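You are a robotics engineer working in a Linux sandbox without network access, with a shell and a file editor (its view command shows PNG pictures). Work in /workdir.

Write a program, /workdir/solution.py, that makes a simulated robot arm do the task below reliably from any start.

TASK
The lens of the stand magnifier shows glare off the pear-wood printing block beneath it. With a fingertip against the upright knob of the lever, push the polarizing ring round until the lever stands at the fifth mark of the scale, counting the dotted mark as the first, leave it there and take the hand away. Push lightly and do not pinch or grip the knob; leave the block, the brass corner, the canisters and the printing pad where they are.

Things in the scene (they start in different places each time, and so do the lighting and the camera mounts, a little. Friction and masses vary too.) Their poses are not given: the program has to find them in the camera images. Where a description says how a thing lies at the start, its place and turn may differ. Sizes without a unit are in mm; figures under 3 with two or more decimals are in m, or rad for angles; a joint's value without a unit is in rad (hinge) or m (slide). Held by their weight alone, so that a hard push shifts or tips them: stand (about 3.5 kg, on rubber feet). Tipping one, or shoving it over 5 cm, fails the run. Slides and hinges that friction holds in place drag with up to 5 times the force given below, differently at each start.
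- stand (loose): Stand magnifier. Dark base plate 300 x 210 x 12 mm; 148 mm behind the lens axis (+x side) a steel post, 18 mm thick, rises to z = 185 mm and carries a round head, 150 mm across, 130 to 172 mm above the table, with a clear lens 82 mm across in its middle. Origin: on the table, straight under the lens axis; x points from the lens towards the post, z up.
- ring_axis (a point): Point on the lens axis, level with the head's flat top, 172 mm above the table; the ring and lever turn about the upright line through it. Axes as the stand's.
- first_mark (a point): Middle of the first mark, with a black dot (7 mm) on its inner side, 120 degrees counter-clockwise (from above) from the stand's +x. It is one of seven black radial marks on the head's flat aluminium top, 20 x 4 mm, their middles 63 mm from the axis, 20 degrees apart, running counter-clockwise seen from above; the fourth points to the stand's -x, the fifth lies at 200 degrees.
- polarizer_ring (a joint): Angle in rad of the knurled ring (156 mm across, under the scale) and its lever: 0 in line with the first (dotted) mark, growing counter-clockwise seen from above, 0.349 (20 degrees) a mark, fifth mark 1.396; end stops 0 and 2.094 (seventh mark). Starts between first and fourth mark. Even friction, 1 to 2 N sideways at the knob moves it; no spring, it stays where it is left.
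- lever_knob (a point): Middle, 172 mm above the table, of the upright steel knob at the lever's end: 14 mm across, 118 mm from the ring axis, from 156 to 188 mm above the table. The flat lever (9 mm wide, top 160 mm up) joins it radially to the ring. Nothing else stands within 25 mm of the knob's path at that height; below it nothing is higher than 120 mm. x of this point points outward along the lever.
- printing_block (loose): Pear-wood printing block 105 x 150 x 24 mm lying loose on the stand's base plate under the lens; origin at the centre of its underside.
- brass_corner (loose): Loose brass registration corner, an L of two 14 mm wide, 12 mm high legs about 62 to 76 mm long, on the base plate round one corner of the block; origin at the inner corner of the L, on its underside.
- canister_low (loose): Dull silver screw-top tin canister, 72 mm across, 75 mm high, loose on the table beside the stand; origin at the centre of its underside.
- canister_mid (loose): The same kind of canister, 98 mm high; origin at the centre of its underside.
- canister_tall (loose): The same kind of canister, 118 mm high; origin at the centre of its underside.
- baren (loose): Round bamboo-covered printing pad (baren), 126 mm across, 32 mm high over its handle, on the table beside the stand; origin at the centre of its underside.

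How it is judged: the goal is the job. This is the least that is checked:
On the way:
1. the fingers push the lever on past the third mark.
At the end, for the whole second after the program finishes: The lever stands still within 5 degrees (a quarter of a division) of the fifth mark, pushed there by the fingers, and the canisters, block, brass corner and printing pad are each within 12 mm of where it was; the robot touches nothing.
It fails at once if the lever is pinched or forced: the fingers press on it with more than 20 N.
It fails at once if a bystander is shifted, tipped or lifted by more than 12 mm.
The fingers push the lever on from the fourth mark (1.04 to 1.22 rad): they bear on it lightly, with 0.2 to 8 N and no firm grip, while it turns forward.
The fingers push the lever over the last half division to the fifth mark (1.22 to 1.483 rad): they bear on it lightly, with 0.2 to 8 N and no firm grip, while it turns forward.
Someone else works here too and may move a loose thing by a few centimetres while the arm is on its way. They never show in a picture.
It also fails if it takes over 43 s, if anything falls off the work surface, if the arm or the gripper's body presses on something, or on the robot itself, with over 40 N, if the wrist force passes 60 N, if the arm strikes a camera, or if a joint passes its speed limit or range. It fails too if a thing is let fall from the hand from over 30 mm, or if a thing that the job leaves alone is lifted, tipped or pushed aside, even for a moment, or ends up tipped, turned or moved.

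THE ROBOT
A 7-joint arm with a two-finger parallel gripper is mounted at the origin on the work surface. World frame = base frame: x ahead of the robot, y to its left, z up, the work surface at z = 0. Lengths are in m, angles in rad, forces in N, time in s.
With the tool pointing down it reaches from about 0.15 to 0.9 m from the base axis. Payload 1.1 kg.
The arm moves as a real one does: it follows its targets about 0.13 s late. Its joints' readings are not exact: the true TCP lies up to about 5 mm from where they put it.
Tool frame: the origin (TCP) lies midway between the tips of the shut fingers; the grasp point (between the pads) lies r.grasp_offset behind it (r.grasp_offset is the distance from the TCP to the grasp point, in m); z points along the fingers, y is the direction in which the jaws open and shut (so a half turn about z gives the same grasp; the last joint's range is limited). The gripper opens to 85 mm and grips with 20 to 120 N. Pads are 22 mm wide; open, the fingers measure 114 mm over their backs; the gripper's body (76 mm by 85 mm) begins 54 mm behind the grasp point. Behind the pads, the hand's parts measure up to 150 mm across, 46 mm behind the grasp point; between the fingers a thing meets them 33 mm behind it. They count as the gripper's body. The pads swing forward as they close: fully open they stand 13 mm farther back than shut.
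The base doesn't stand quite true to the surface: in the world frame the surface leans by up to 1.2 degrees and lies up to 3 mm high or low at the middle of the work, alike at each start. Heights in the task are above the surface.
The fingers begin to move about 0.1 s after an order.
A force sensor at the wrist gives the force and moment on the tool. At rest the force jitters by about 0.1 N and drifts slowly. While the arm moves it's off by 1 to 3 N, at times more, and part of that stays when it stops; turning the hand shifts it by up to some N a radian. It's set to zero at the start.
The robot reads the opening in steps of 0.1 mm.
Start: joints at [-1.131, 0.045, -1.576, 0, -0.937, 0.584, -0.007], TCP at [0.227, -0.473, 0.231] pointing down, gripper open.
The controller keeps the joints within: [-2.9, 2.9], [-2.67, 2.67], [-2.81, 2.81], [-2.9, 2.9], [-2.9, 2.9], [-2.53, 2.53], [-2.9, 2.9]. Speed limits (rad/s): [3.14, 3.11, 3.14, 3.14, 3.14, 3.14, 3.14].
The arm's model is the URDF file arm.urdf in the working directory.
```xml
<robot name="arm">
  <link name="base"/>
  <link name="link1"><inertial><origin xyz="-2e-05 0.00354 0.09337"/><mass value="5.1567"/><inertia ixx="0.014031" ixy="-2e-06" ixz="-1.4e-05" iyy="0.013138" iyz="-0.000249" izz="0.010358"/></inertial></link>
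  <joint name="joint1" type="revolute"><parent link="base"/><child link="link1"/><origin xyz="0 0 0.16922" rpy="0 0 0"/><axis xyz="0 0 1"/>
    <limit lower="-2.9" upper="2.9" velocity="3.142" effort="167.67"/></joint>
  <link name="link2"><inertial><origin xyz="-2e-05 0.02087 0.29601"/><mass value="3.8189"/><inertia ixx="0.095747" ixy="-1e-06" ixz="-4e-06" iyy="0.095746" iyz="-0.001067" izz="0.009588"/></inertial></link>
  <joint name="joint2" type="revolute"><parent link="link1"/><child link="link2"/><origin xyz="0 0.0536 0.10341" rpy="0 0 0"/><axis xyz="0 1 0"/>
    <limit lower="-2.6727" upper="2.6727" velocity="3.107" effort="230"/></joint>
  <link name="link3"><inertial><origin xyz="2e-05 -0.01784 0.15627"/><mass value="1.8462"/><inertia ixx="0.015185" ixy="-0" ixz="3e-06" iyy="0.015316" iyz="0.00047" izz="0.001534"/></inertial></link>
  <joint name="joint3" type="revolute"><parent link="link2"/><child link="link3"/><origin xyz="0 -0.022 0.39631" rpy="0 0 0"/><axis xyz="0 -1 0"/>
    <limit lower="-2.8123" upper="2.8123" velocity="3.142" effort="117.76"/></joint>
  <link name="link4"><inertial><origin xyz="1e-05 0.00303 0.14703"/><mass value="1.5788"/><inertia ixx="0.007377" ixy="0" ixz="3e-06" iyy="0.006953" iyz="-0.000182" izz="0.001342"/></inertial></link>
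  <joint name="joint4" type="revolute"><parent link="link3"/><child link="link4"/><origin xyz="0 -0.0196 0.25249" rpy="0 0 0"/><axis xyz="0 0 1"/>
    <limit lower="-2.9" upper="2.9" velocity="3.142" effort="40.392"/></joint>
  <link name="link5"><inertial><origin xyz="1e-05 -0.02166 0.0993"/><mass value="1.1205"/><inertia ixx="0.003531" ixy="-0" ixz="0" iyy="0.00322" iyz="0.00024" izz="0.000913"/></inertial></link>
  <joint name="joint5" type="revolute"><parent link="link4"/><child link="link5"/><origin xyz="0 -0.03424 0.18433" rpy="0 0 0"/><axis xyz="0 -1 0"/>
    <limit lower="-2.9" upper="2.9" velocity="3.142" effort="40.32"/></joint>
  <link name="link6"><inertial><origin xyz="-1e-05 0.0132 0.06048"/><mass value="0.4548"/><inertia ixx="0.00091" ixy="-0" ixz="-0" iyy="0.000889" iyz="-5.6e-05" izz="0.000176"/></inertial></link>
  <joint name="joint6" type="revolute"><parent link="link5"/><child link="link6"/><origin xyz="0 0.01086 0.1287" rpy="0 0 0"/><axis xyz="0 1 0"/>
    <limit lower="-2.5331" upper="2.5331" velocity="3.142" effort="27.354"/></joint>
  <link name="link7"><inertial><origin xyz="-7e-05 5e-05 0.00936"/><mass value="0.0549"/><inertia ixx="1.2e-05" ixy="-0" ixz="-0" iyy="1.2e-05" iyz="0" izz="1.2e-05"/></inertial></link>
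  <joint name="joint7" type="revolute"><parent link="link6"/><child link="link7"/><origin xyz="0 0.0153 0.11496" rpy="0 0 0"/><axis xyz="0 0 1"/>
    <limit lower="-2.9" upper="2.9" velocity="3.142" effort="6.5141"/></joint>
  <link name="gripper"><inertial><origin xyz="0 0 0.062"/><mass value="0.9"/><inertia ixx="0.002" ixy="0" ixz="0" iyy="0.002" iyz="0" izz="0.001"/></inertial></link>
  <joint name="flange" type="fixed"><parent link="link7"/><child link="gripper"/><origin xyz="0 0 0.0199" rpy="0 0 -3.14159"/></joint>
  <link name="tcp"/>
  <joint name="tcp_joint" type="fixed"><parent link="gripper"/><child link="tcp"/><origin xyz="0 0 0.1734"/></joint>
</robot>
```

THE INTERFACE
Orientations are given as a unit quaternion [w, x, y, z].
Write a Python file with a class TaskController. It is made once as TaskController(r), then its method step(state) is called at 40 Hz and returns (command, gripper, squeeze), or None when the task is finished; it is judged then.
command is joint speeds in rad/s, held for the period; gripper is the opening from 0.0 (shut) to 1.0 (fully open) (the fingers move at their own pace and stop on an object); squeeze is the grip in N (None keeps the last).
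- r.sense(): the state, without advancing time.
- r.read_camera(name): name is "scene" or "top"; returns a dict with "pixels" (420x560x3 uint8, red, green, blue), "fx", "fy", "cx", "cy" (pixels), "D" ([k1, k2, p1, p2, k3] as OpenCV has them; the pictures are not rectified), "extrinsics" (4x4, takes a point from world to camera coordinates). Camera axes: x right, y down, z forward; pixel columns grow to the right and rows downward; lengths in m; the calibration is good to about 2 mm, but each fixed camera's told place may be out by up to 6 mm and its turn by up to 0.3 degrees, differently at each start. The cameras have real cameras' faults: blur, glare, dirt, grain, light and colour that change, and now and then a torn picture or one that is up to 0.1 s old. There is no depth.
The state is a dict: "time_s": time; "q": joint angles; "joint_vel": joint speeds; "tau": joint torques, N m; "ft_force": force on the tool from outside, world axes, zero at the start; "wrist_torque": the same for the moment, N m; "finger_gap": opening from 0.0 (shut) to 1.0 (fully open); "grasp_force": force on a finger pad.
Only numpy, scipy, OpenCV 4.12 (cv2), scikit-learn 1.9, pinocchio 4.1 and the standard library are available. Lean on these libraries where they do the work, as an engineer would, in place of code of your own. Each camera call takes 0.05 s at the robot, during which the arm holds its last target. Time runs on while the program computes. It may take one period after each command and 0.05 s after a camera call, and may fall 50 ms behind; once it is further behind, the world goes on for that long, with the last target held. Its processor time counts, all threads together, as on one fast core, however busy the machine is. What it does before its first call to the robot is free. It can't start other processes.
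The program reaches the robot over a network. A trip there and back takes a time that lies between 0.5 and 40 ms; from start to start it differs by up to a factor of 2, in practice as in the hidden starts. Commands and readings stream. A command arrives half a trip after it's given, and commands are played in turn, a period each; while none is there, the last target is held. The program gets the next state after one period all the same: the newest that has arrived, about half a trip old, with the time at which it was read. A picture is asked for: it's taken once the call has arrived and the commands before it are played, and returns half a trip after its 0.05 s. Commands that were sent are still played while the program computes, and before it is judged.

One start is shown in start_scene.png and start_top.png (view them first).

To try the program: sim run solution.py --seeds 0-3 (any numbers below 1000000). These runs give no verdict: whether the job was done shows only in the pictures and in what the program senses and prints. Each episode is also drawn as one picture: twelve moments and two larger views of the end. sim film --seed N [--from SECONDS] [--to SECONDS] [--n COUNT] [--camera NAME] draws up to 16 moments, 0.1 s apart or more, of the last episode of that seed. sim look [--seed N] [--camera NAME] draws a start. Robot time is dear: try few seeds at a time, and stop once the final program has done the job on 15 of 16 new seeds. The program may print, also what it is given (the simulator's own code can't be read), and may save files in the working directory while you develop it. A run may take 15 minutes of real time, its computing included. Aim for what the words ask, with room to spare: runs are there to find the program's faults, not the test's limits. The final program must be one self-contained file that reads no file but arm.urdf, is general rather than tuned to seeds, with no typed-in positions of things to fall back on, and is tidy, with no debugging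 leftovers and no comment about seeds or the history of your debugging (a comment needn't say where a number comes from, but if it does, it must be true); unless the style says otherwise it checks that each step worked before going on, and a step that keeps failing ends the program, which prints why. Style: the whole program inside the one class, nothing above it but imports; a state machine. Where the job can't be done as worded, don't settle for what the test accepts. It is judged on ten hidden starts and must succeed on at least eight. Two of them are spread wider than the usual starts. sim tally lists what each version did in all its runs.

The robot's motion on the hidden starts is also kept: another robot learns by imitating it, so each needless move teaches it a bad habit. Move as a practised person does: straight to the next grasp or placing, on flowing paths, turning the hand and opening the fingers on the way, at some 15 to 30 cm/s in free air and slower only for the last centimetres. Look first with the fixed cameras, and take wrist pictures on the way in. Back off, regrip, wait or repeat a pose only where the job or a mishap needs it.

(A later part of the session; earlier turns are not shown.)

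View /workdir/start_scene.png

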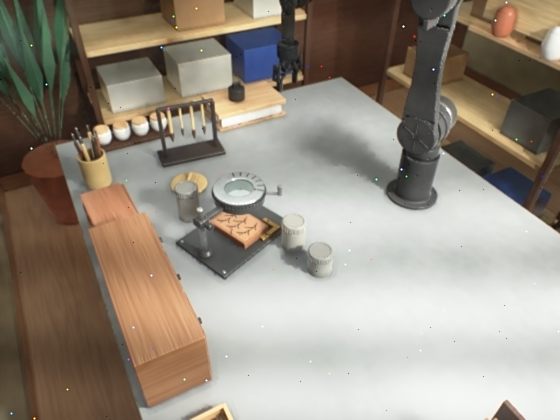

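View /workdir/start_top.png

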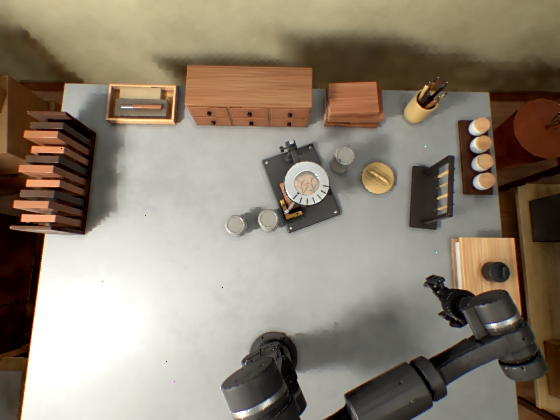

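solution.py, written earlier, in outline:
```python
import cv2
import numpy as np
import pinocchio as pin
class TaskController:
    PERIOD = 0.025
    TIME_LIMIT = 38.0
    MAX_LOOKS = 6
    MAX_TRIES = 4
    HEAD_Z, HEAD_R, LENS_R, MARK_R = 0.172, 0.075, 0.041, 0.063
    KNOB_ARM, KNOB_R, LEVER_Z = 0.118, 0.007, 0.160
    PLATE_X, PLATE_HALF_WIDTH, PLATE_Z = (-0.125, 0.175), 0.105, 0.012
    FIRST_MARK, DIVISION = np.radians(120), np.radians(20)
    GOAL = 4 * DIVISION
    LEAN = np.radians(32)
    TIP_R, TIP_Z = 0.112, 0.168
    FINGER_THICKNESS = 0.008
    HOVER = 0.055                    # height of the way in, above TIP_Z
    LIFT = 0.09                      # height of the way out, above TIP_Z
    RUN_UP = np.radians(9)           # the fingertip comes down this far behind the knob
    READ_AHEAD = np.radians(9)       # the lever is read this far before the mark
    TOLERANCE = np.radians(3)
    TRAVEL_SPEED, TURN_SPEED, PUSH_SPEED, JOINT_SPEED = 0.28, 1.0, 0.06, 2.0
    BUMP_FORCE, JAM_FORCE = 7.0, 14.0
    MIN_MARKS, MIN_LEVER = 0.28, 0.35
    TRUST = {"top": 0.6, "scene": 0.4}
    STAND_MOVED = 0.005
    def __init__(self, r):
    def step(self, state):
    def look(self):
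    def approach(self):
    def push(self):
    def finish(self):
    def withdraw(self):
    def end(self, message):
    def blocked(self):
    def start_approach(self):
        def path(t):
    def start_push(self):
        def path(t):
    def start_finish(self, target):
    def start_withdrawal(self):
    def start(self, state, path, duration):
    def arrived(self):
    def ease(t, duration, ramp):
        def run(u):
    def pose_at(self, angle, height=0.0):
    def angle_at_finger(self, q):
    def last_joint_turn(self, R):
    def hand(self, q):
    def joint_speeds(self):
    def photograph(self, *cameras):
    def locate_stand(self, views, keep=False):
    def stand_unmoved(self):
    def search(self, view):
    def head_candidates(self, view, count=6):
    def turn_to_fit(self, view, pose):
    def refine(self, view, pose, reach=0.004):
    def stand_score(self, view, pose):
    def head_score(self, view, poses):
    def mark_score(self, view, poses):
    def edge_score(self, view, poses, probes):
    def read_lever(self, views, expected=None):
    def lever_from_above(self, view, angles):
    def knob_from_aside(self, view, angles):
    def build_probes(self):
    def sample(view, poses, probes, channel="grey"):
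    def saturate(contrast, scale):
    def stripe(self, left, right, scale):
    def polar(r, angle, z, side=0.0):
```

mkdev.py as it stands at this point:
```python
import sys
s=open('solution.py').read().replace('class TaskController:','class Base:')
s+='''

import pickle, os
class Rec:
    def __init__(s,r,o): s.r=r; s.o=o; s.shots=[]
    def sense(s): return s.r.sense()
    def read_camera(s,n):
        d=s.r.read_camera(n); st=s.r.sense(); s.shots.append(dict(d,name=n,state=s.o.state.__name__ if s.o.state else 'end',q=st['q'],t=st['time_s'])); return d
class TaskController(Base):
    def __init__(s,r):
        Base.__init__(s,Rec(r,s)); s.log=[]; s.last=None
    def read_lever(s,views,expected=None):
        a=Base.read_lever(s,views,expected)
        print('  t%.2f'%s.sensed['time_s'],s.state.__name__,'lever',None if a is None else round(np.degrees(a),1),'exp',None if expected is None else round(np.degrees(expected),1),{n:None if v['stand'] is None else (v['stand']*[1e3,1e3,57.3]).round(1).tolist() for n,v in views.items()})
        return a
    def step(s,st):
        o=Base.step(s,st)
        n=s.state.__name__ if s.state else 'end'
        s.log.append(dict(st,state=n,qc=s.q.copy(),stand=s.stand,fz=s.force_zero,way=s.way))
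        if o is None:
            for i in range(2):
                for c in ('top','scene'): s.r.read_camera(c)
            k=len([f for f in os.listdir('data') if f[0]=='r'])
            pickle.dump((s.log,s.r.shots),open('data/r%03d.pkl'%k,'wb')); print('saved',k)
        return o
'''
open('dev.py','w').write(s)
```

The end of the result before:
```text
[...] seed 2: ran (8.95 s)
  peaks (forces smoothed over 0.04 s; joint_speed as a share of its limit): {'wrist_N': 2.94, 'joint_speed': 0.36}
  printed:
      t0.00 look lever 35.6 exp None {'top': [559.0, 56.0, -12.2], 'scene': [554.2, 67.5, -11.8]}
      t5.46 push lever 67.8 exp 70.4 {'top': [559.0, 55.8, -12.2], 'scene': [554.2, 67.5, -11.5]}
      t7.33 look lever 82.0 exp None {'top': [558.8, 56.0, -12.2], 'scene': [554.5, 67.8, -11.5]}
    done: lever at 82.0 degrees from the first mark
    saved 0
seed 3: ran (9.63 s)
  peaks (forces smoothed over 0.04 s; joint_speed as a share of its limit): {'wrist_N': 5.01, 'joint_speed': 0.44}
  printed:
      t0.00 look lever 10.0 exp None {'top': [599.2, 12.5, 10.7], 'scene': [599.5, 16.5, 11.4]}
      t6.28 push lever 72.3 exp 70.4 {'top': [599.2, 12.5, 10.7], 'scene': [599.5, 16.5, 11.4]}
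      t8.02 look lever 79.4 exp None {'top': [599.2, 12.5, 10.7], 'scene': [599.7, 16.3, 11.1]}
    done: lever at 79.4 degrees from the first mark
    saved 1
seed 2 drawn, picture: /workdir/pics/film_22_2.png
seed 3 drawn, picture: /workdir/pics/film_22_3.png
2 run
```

```bash
cd /workdir; cat > show.py <<'E'
import pickle,numpy as np,cv2,sys
from solution import TaskController as T
class R:
    def read_camera(s,n): return s.shot
r=R(); c=T(r)
def view(shot):
    r.shot=shot; return c.photograph(shot['name'])[shot['name']]
def crop(shot,stand,half=45,k=4,ang=70):
    v=view(shot); b=stand[2]+np.radians(120+ang)
    h=v['P']@[stand[0]+.06*np.cos(b),stand[1]+.06*np.sin(b),.172,1]
    im=cv2.getRectSubPix(shot['pixels'],(2*half,2*half),(round(h[0]/h[2])+.5,round(h[1]/h[2])+.5))[...,::-1]
    im=np.clip(im*(255/np.percentile(im,99.5)),0,255).astype('u1')
    im=cv2.resize(im,None,fx=k,fy=k,interpolation=cv2.INTER_CUBIC)
    cv2.putText(im,'%s %.1f'%(shot['state'],shot['t']),(3,12),0,.45,(0,0,255)); return im
if __name__=='__main__':
  rows=[]
  for k in map(int,sys.argv[1:]):
    log,shots=pickle.load(open('data/r%03d.pkl'%k,'rb'))
    st=log[-1]['stand']; S=[s for s in shots if s['state']!='end'][2:][-6:]
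    t=[crop(s,st) for s in S]; t+=[t[0]*0]*(6-len(t)); rows.append(np.hstack(t))
  cv2.imwrite('show.png',np.vstack(rows))
E
python3 show.py 0 1
cat > fl.py <<'E'
import sys
from show import *
for k in map(int,sys.argv[1:]):
    log,shots=pickle.load(open('data/r%03d.pkl'%k,'rb')); pp=None
    for l in log[::6]:
        c.stand=l['stand']; c.way=l['way']; p=c.hand(l['q'])[0]; a=c.angle_at_finger(l['q']); b=a+c.stand[2]+c.FIRST_MARK
        F=l['ft_force']-l['fz']; v=0 if pp is None else np.linalg.norm(p-pp[0])/(l['time_s']-pp[1]); pp=(p,l['time_s'])
        print('%.2f %-9s ang %6.1f z %.3f v %.2f Fr %5.1f Ft %5.1f Fz %5.1f gap %.2f gf %.1f'%(l['time_s'],l['state'],np.degrees(a),p[2],v,F@[np.cos(b),np.sin(b),0],F@[-np.sin(b),np.cos(b),0],F[2],l['finger_gap'],l['grasp_force']))
E
python3 fl.py 0 1
```

View /workdir/show.png

View /workdir/pics/film_22_3.png

```text
0.00 approach  ang  137.9 z 0.231 v 0.00 Fr   0.0 Ft   0.0 Fz   0.0 gap 1.00 gf 0.0
0.26 approach  ang  137.9 z 0.231 v 0.00 Fr  -0.0 Ft   0.1 Fz  -0.1 gap 0.93 gf 0.0
0.41 approach  ang  137.9 z 0.232 v 0.02 Fr   0.7 Ft  -0.5 Fz  -1.1 gap 0.69 gf 0.0
0.56 approach  ang  137.6 z 0.235 v 0.13 Fr  -0.6 Ft   0.2 Fz   0.3 gap 0.42 gf 0.0
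0.71 approach  ang  137.0 z 0.241 v 0.23 Fr  -0.5 Ft   0.5 Fz   1.5 gap 0.14 gf 0.0
0.86 approach  ang  136.3 z 0.248 v 0.28 Fr  -0.3 Ft   1.6 Fz   0.2 gap 0.00 gf 0.0
1.01 approach  ang  135.5 z 0.253 v 0.29 Fr  -0.6 Ft  -0.3 Fz   1.2 gap 0.00 gf 0.0
1.16 approach  ang  134.4 z 0.257 v 0.28 Fr   1.2 Ft  -0.5 Fz   0.7 gap 0.00 gf 0.0
1.31 approach  ang  133.1 z 0.259 v 0.28 Fr   1.3 Ft   0.9 Fz  -0.7 gap 0.00 gf 0.0
1.46 approach  ang  131.2 z 0.261 v 0.28 Fr  -1.2 Ft   0.1 Fz  -2.1 gap 0.00 gf 0.0
1.61 approach  ang  129.3 z 0.262 v 0.28 Fr  -0.4 Ft   0.4 Fz   0.3 gap 0.00 gf 0.0
1.76 approach  ang  126.9 z 0.261 v 0.28 Fr   0.8 Ft   1.8 Fz  -0.3 gap 0.00 gf 0.0
1.91 approach  ang  123.5 z 0.260 v 0.28 Fr   1.1 Ft  -0.6 Fz   1.6 gap 0.00 gf 0.0
2.06 approach  ang  118.8 z 0.260 v 0.28 Fr   0.3 Ft   1.5 Fz  -0.7 gap 0.00 gf 0.0
2.21 approach  ang  111.9 z 0.254 v 0.28 Fr  -0.9 Ft  -1.5 Fz  -0.6 gap 0.00 gf 0.0
2.36 approach  ang  102.2 z 0.248 v 0.28 Fr  -0.3 Ft  -1.1 Fz   0.1 gap 0.00 gf 0.0
2.51 approach  ang   87.6 z 0.243 v 0.28 Fr  -0.4 Ft   0.1 Fz   0.9 gap 0.00 gf 0.0
2.66 approach  ang   67.0 z 0.237 v 0.28 Fr   1.2 Ft  -0.8 Fz  -1.1 gap 0.00 gf 0.0
2.81 approach  ang   45.5 z 0.230 v 0.26 Fr   1.3 Ft   0.0 Fz  -1.5 gap 0.00 gf 0.0
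2.96 approach  ang   32.6 z 0.225 v 0.17 Fr   0.5 Ft  -0.3 Fz   0.3 gap 0.00 gf 0.0
3.16 push      ang   27.3 z 0.224 v 0.05 Fr  -0.3 Ft   0.4 Fz   0.3 gap 0.00 gf 0.0
3.31 push      ang   26.8 z 0.224 v 0.01 Fr  -0.7 Ft   0.8 Fz   0.2 gap 0.00 gf 0.0
3.46 push      ang   25.5 z 0.219 v 0.04 Fr   0.0 Ft   0.2 Fz   1.2 gap 0.00 gf 0.0
3.61 push      ang   26.0 z 0.197 v 0.15 Fr  -0.1 Ft   1.1 Fz   0.3 gap 0.00 gf 0.0
3.76 push      ang   26.8 z 0.176 v 0.14 Fr   0.5 Ft   0.4 Fz  -0.4 gap 0.00 gf 0.0
3.91 push      ang   27.7 z 0.167 v 0.06 Fr   0.2 Ft  -0.4 Fz   0.3 gap 0.00 gf 0.0
4.06 push      ang   31.1 z 0.167 v 0.05 Fr  -1.0 Ft  -0.4 Fz  -1.0 gap 0.00 gf 0.0
4.21 push      ang   35.4 z 0.167 v 0.06 Fr   0.6 Ft   0.1 Fz   0.4 gap 0.00 gf 0.0
4.36 push      ang   39.2 z 0.168 v 0.05 Fr   1.3 Ft  -0.9 Fz  -0.8 gap -0.00 gf 0.9
4.51 push      ang   43.2 z 0.168 v 0.05 Fr   0.3 Ft  -1.4 Fz   0.6 gap -0.00 gf 0.8
4.66 push      ang   47.2 z 0.168 v 0.05 Fr   1.5 Ft  -1.9 Fz   1.3 gap -0.00 gf 1.0
4.81 push      ang   51.6 z 0.169 v 0.06 Fr   1.9 Ft  -3.0 Fz  -0.3 gap -0.00 gf 1.0
4.96 push      ang   55.5 z 0.169 v 0.05 Fr   3.1 Ft  -1.6 Fz  -0.3 gap -0.00 gf 1.1
5.11 push      ang   60.1 z 0.169 v 0.06 Fr   1.9 Ft  -0.9 Fz  -0.4 gap -0.00 gf 1.1
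5.26 push      ang   64.7 z 0.169 v 0.06 Fr   1.8 Ft  -2.4 Fz   1.8 gap -0.00 gf 1.1
5.41 push      ang   68.8 z 0.169 v 0.05 Fr   3.1 Ft  -2.6 Fz   1.1 gap -0.00 gf 1.0
5.66 finish    ang   70.4 z 0.169 v 0.01 Fr   1.0 Ft  -1.4 Fz   1.5 gap -0.00 gf 0.6
5.81 finish    ang   70.9 z 0.169 v 0.01 Fr   0.7 Ft  -2.3 Fz   0.6 gap -0.00 gf 0.9
5.96 finish    ang   73.4 z 0.169 v 0.03 Fr   2.5 Ft  -2.6 Fz   1.6 gap -0.00 gf 1.0
6.11 finish    ang   76.8 z 0.169 v 0.04 Fr   2.0 Ft  -2.1 Fz   1.8 gap -0.00 gf 1.0
6.26 finish    ang   80.0 z 0.169 v 0.04 Fr   2.4 Ft  -1.0 Fz   1.7 gap -0.00 gf 1.0
6.41 withdraw  ang   82.3 z 0.169 v 0.03 Fr   2.7 Ft  -1.6 Fz   0.1 gap -0.00 gf 0.9
6.56 withdraw  ang   82.7 z 0.169 v 0.00 Fr   1.1 Ft  -0.4 Fz   0.1 gap -0.00 gf 0.3
6.71 withdraw  ang   80.0 z 0.169 v 0.04 Fr  -0.6 Ft  -0.1 Fz  -0.5 gap 0.00 gf 0.0
6.86 withdraw  ang   76.0 z 0.178 v 0.09 Fr  -0.1 Ft  -0.3 Fz  -0.3 gap 0.00 gf 0.0
7.01 withdraw  ang   73.7 z 0.207 v 0.20 Fr  -0.3 Ft  -0.4 Fz   0.1 gap 0.00 gf 0.0
7.16 withdraw  ang   73.5 z 0.237 v 0.20 Fr  -0.3 Ft   0.1 Fz   1.5 gap 0.00 gf 0.0
7.31 look      ang   73.6 z 0.255 v 0.12 Fr   0.6 Ft  -0.1 Fz   1.2 gap 0.00 gf 0.0
0.00 approach  ang  109.3 z 0.231 v 0.00 Fr   0.0 Ft   0.0 Fz   0.0 gap 1.00 gf 0.0
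0.26 approach  ang  109.3 z 0.231 v 0.00 Fr  -0.1 Ft  -0.0 Fz  -0.1 gap 0.93 gf 0.0
0.41 approach  ang  109.3 z 0.232 v 0.03 Fr   0.4 Ft   0.0 Fz  -0.7 gap 0.69 gf 0.0
0.56 approach  ang  108.9 z 0.235 v 0.13 Fr   0.7 Ft  -0.8 Fz   0.8 gap 0.42 gf 0.0
0.71 approach  ang  108.3 z 0.241 v 0.23 Fr  -0.3 Ft  -0.4 Fz  -0.5 gap 0.14 gf 0.0
0.86 approach  ang  107.6 z 0.248 v 0.28 Fr  -2.1 Ft  -0.6 Fz  -0.3 gap 0.00 gf 0.0
1.01 approach  ang  106.6 z 0.252 v 0.29 Fr  -0.7 Ft  -0.6 Fz  -0.7 gap 0.00 gf 0.0
1.16 approach  ang  105.4 z 0.256 v 0.28 Fr  -1.1 Ft  -0.0 Fz  -0.6 gap 0.00 gf 0.0
1.31 approach  ang  104.0 z 0.259 v 0.28 Fr   0.0 Ft   0.5 Fz   0.2 gap 0.00 gf 0.0
1.46 approach  ang  102.1 z 0.260 v 0.28 Fr  -0.9 Ft   1.2 Fz   0.0 gap 0.00 gf 0.0
1.61 approach  ang   99.9 z 0.261 v 0.28 Fr   1.1 Ft   0.0 Fz   2.2 gap 0.00 gf 0.0
1.76 approach  ang   97.0 z 0.260 v 0.28 Fr   0.5 Ft   0.9 Fz   1.1 gap 0.00 gf 0.0
1.91 approach  ang   93.0 z 0.260 v 0.28 Fr   0.5 Ft   1.1 Fz  -0.9 gap 0.00 gf 0.0
2.06 approach  ang   87.3 z 0.255 v 0.28 Fr   1.6 Ft  -1.4 Fz   0.4 gap 0.00 gf 0.0
2.21 approach  ang   79.7 z 0.251 v 0.28 Fr   0.2 Ft   0.1 Fz  -0.1 gap 0.00 gf 0.0
2.36 approach  ang   68.4 z 0.247 v 0.28 Fr  -0.7 Ft  -0.9 Fz  -0.4 gap 0.00 gf 0.0
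2.51 approach  ang   51.8 z 0.241 v 0.28 Fr   1.0 Ft   0.5 Fz  -0.2 gap 0.00 gf 0.0
2.66 approach  ang   30.4 z 0.234 v 0.28 Fr  -1.2 Ft  -1.1 Fz  -2.0 gap 0.00 gf 0.0
2.81 approach  ang   12.5 z 0.228 v 0.23 Fr   0.3 Ft  -0.8 Fz  -0.6 gap 0.00 gf 0.0
2.96 approach  ang    3.7 z 0.224 v 0.12 Fr  -0.1 Ft  -0.3 Fz  -0.5 gap 0.00 gf 0.0
3.16 push      ang    1.4 z 0.224 v 0.02 Fr  -0.1 Ft   0.1 Fz  -0.0 gap 0.00 gf 0.0
3.31 push      ang    0.8 z 0.223 v 0.01 Fr  -0.4 Ft   0.4 Fz   1.1 gap 0.00 gf 0.0
3.46 push      ang   -0.1 z 0.209 v 0.09 Fr   0.4 Ft   0.4 Fz   0.4 gap 0.00 gf 0.0
3.61 push      ang    1.0 z 0.185 v 0.16 Fr   0.1 Ft   0.3 Fz  -0.1 gap 0.00 gf 0.0
3.76 push      ang    1.5 z 0.170 v 0.10 Fr  -0.0 Ft  -0.0 Fz   0.6 gap 0.00 gf 0.0
3.91 push      ang    3.7 z 0.166 v 0.04 Fr   0.1 Ft  -1.0 Fz   0.3 gap 0.00 gf 0.0
4.06 push      ang    7.7 z 0.167 v 0.05 Fr  -1.2 Ft   0.6 Fz   0.9 gap 0.00 gf 0.0
4.21 push      ang   11.0 z 0.168 v 0.04 Fr  -2.6 Ft  -4.3 Fz  -2.3 gap -0.00 gf 1.5
4.36 push      ang   15.3 z 0.168 v 0.06 Fr  -2.9 Ft  -2.3 Fz  -1.7 gap -0.00 gf 1.5
4.51 push      ang   19.1 z 0.169 v 0.05 Fr  -2.7 Ft  -3.6 Fz  -1.1 gap -0.00 gf 1.5
4.66 push      ang   23.1 z 0.169 v 0.05 Fr  -3.1 Ft  -3.5 Fz   0.3 gap -0.00 gf 1.5
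4.81 push      ang   28.2 z 0.169 v 0.07 Fr   1.0 Ft  -3.3 Fz   0.7 gap -0.00 gf 1.7
4.96 push      ang   32.6 z 0.170 v 0.06 Fr   0.9 Ft  -3.4 Fz   2.1 gap -0.00 gf 1.7
5.11 push      ang   37.0 z 0.170 v 0.06 Fr  -0.1 Ft  -2.1 Fz   2.8 gap -0.00 gf 1.7
5.26 push      ang   41.5 z 0.170 v 0.06 Fr  -0.7 Ft  -2.4 Fz   3.8 gap -0.00 gf 1.7
5.41 push      ang   46.1 z 0.170 v 0.06 Fr  -0.0 Ft  -3.4 Fz   4.2 gap -0.00 gf 1.7
5.56 push      ang   50.6 z 0.170 v 0.06 Fr  -1.2 Ft  -2.9 Fz   3.1 gap -0.00 gf 1.7
5.71 push      ang   55.2 z 0.169 v 0.06 Fr   0.7 Ft  -4.5 Fz   5.2 gap -0.00 gf 1.7
5.86 push      ang   59.8 z 0.169 v 0.06 Fr   0.3 Ft  -3.2 Fz   2.3 gap -0.00 gf 1.6
6.01 push      ang   64.2 z 0.170 v 0.06 Fr  -1.3 Ft  -3.3 Fz  -1.1 gap -0.00 gf 1.5
6.16 push      ang   68.0 z 0.167 v 0.05 Fr  -0.1 Ft  -2.3 Fz   3.0 gap -0.00 gf 1.6
6.42 finish    ang   70.3 z 0.167 v 0.02 Fr   0.6 Ft  -2.7 Fz   1.4 gap -0.00 gf 1.3
6.57 finish    ang   70.4 z 0.167 v 0.00 Fr   2.8 Ft  -3.7 Fz   1.0 gap -0.00 gf 1.6
6.72 finish    ang   72.0 z 0.167 v 0.02 Fr   4.0 Ft  -3.9 Fz   0.7 gap -0.00 gf 1.7
6.87 finish    ang   75.0 z 0.167 v 0.04 Fr   3.4 Ft  -3.2 Fz   0.8 gap -0.00 gf 1.7
7.02 finish    ang   77.5 z 0.167 v 0.03 Fr   3.5 Ft  -2.6 Fz   2.0 gap -0.00 gf 1.6
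7.17 withdraw  ang   77.8 z 0.167 v 0.00 Fr   3.5 Ft  -2.6 Fz  -0.7 gap -0.00 gf 1.3
7.32 withdraw  ang   77.7 z 0.168 v 0.00 Fr   1.5 Ft  -0.4 Fz  -1.0 gap -0.00 gf 0.3
7.47 withdraw  ang   74.8 z 0.176 v 0.07 Fr  -0.2 Ft  -0.1 Fz   0.5 gap 0.00 gf 0.0
7.62 withdraw  ang   70.1 z 0.194 v 0.14 Fr   1.1 Ft  -0.5 Fz  -0.9 gap 0.00 gf 0.0
7.77 withdraw  ang   69.7 z 0.225 v 0.21 Fr   1.2 Ft   0.6 Fz   0.8 gap 0.00 gf 0.0
7.92 withdraw  ang   69.9 z 0.251 v 0.17 Fr   1.4 Ft  -0.2 Fz   1.6 gap 0.00 gf 0.0
```

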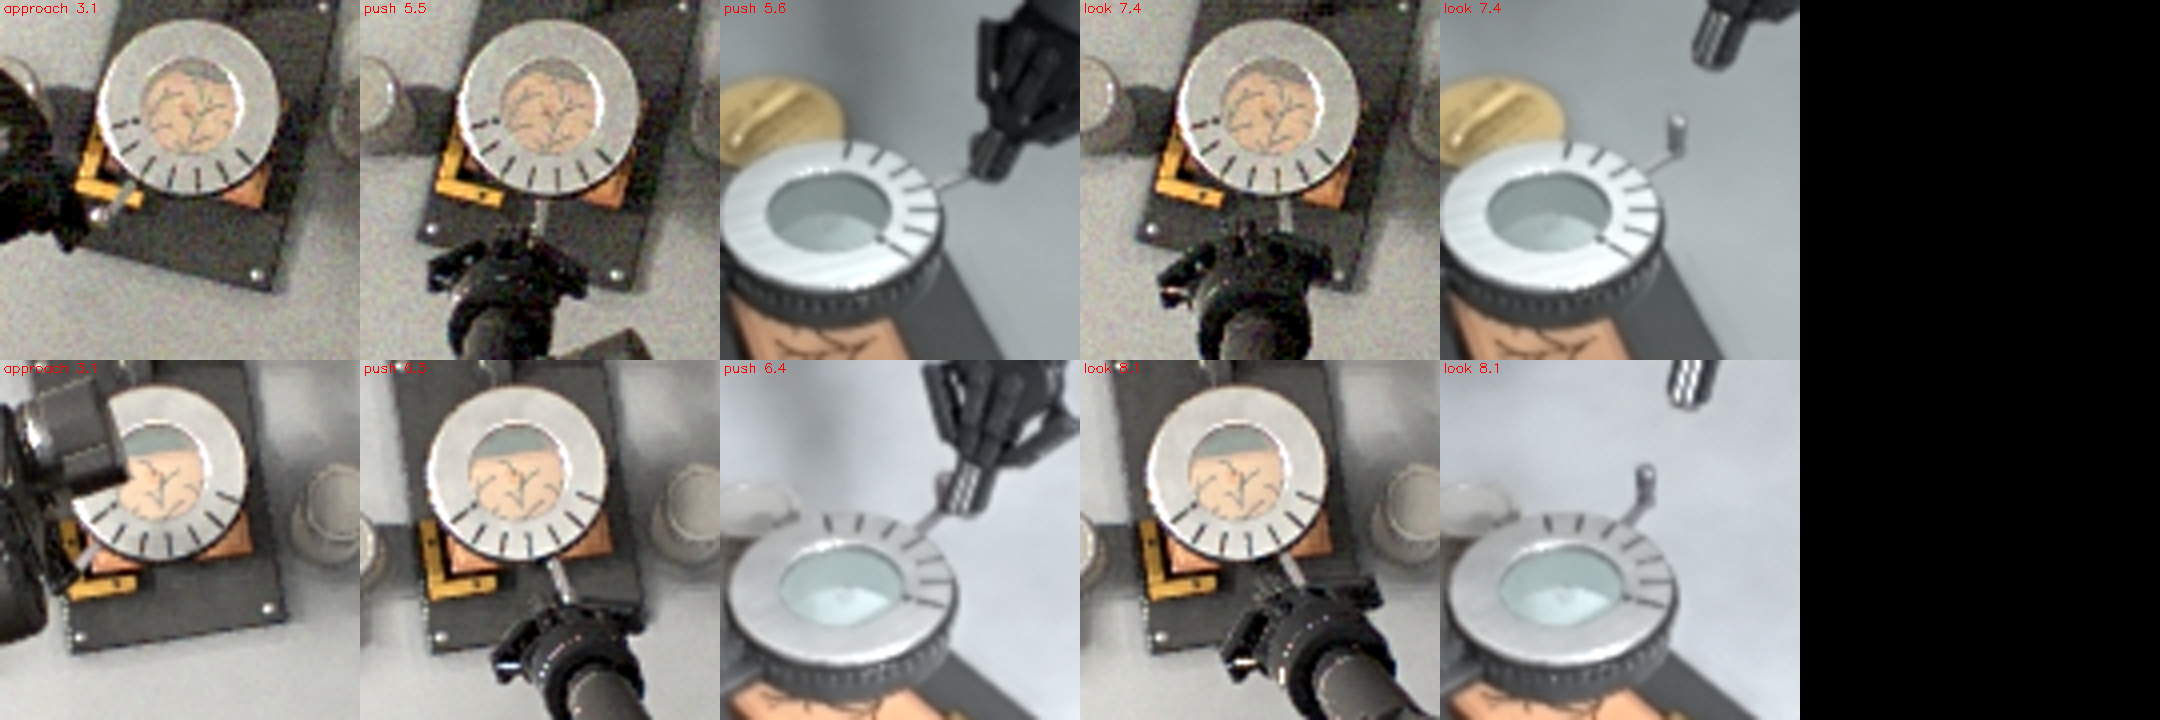

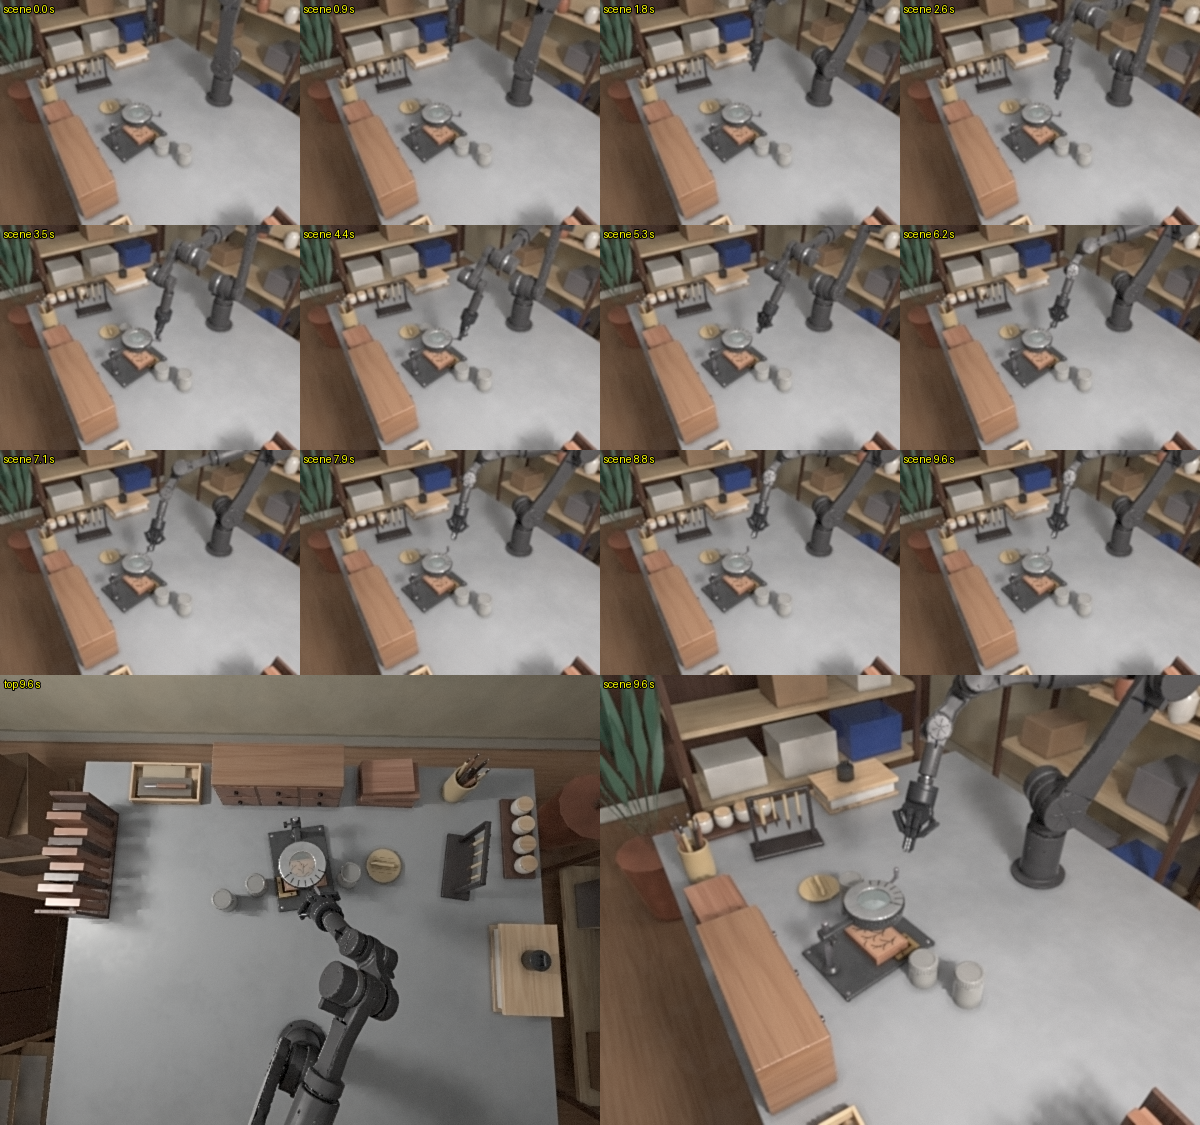

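```bash
cd /workdir; cat > tilt.py <<'E'
from show import *
import glob, pinocchio as pin
A=np.radians(np.arange(-6,70,.25))
def peak(s):
    b=s.argmax(); n=np.abs(A-A[b])<np.radians(3); return np.degrees(np.average(A[n],weights=np.maximum(s[n]-.7*s[b],0)))
G=[pickle.load(open(f,'rb'))[:2] for f in sorted(glob.glob('data/g*.pkl'))]
for rx,ry in ((0,0),(-1,0),(-1,.6),(-1,-.6),(1,0)):
    Tm=np.eye(4); Tm[:3,:3]=pin.exp3(np.radians([rx,ry,0.])); Tm[:3,3]=np.array([.5,0,0])-Tm[:3,:3]@[.5,0,0]
    out=[]
    for D in G:
        V={d['name']:view(dict(d,extrinsics=d['extrinsics']@Tm)) for d in D}
        c.locate_stand(V); t,s=V['top'],V['scene']
        if s['stand'] is None: print('no scene'); continue
        poses=c.grid(t['stand'],[0],[0],c.FIRST_MARK+A); bar=c.sample(t,poses,c.bar_probes,'blue'); disc=c.sample(t,poses,c.disc_probes,'blue')
        b=peak(c.stripe(bar[:,1]-bar[:,0],bar[:,2]-bar[:,3],.25)); k=peak(c.saturate(disc[:,0]-disc[:,1],.25)); sk=peak(c.knob_from_aside(s,A))
        out.append([*((s['stand']-t['stand'])*[1e3,1e3,57.3]),k-b,sk-b,c.mark_score(s,s['stand'])[0],c.head_score(s,s['stand'])[0]])
    out=np.array(out); print(rx,ry,np.median(out,0).round(2),(1.48*np.median(abs(out-np.median(out,0)),0)).round(2))
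    if rx==0: print(out.round(2))
E
python3 tilt.py
```

```text
0 0 [ 2.12  2.63  1.25 -0.9  -3.09  0.57  1.  ] [4.26 4.99 0.5  0.5  2.32 0.07 0.18]
[[-13.    -3.75   1.82  -0.58  -2.13   0.55   1.07]
 [ 10.75   0.25   0.68  -0.21  -0.39   0.7    1.37]
 [  0.25   4.     0.68  -0.87  -3.52   0.58   0.93]
 [  2.25   0.5    2.05  -0.73  -4.31   0.58   0.9 ]
 [  2.    -2.25   1.36  -1.6   -5.28   0.59   0.98]
 [ -4.75  11.5    0.45  -1.25  -4.13   0.65   1.36]
 [ -2.75   5.75   1.36  -1.    -3.73   0.63   1.22]
 [  5.25  -0.25   1.59  -1.04  -1.11   0.53   0.92]
 [  4.75   3.25  -0.23  -1.12  -1.17   0.34   0.8 ]
 [-10.     5.25   1.36  -0.43  -0.36   0.54   0.82]
 [  4.25  -5.25   2.05   0.12   5.01   0.52   0.88]
 [  1.25   6.5    1.36  -0.67  -4.19   0.58   1.03]
 [  2.5    2.25   1.59  -0.93  -3.13   0.52   1.03]
 [ -7.    -1.     0.45  -1.64  -5.46   0.67   1.31]
 [  3.25   3.     0.23  -1.4    0.58   0.45   0.43]
 [  0.5    4.75   1.14  -0.85  -2.33   0.6    1.03]
 [  5.75  17.5    0.91  -2.76   1.74   0.51   0.8 ]
 [ 11.25  -5.75   1.14  -0.31  -3.34   0.59   1.17]
 [  2.75   8.75   1.14  -1.2   -5.55   0.57   0.89]
 [ -5.5   -3.75   1.36  -0.54  -3.06   0.51   1.06]]
-1 0 [ 1.    0.88  1.36 -0.81 -2.95  0.58  1.01] [6.29 5.74 0.5  0.49 1.88 0.07 0.18]
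-1 0.6 [ 0.25  0.5   1.14 -0.74 -3.09  0.58  1.02] [6.1  5.74 0.67 0.43 1.99 0.07 0.18]
-1 -0.6 [ 1.75  1.25  1.59 -0.91 -2.85  0.57  0.99] [5.73 5.55 0.5  0.42 2.21 0.08 0.18]
1 0 [ 3.25  3.75  1.02 -0.98 -2.87  0.56  0.96] [4.26 4.81 0.67 0.52 2.65 0.08 0.16]
```

```bash
cd /workdir; cat > ov.py <<'E'
from show import *
import glob,sys
def bar(t,A=np.radians(np.arange(-6,100,.25)),ch='blue'):
    poses=c.grid(t['stand'],[0],[0],c.FIRST_MARK+A); b=c.sample(t,poses,c.bar_probes,ch); s=c.stripe(b[:,1]-b[:,0],b[:,2]-b[:,3],.25)
    b=s.argmax(); n=np.abs(A-A[b])<np.radians(3); return np.average(A[n],weights=np.maximum(s[n]-.7*s[b],0)),s[b]
def overlay(shots,v,ang,k=9,half=28):
    p=v['stand']; b=p[2]+c.FIRST_MARK+ang
    def pr(X):
        X=np.reshape(X,(-1,3))+[p[0],p[1],0]; h=X@v['P'][:,:3].T+v['P'][:,3]; return h[:,:2]/h[:,2:]
    o=np.round(pr(c.polar(.06,b,.172))[0]).astype(int)-half
    im=np.mean([s['pixels'] for s in shots],0)[o[1]:o[1]+2*half,o[0]:o[0]+2*half,::-1]
    im=cv2.resize(np.clip(im*255/np.percentile(im,99.5),0,255).astype('u1'),None,fx=k,fy=k,interpolation=cv2.INTER_CUBIC)
    def dr(X):
        for u in (pr(X)-o+.5)*k-.5: cv2.circle(im,tuple(np.round(u).astype(int).tolist()),1,(0,0,255),-1)
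    a=np.linspace(0,6.28,40); dr(c.polar(.075,a,.172))
    for m in range(7): dr(c.polar(np.array([.053,.063,.073]),p[2]+c.FIRST_MARK+m*c.DIVISION,.172))
    for s in (-.0045,.0045): dr(c.polar(np.linspace(.08,.11,4),b,.16,s))
    for z in (.156,.188): dr(c.polar(.007,a[::4],z)+c.polar(.118,b,0))
    return im
if __name__=='__main__':
  sets=[pickle.load(open('data/g%02d.pkl'%k,'rb')) for k in (2,6,10,13)]+[pickle.load(open('data/r%03d.pkl'%k,'rb'))[1][-4:] for k in (0,1)]
  T_=[]
  for D in sets:
    V={d['name']:view(d) for d in D[:2]}; c.locate_stand(V); a,s=bar(V['top']); print(np.degrees(a),s,np.degrees(bar(V['top'],ch='grey')[0]))
    T_.append(np.vstack([overlay(D[0::2],V['top'],a),overlay(D[1::2],V['scene'],a)]))
  cv2.imwrite('ov.png',np.vstack([np.hstack(T_[:3]),np.hstack(T_[3:])]))
E
python3 ov.py
```

View /workdir/ov.png

```text
10.592485605200972 0.76822174 10.455747739431173
30.094101468369562 0.71686375 29.910016424941464
20.261878695470088 0.56753975 20.4861047533406
24.973009709854963 0.60689944 24.637510349006785
81.84201958287395 0.72265315 81.88857231160138
80.30239213876496 0.7946742 80.29037080398312
```

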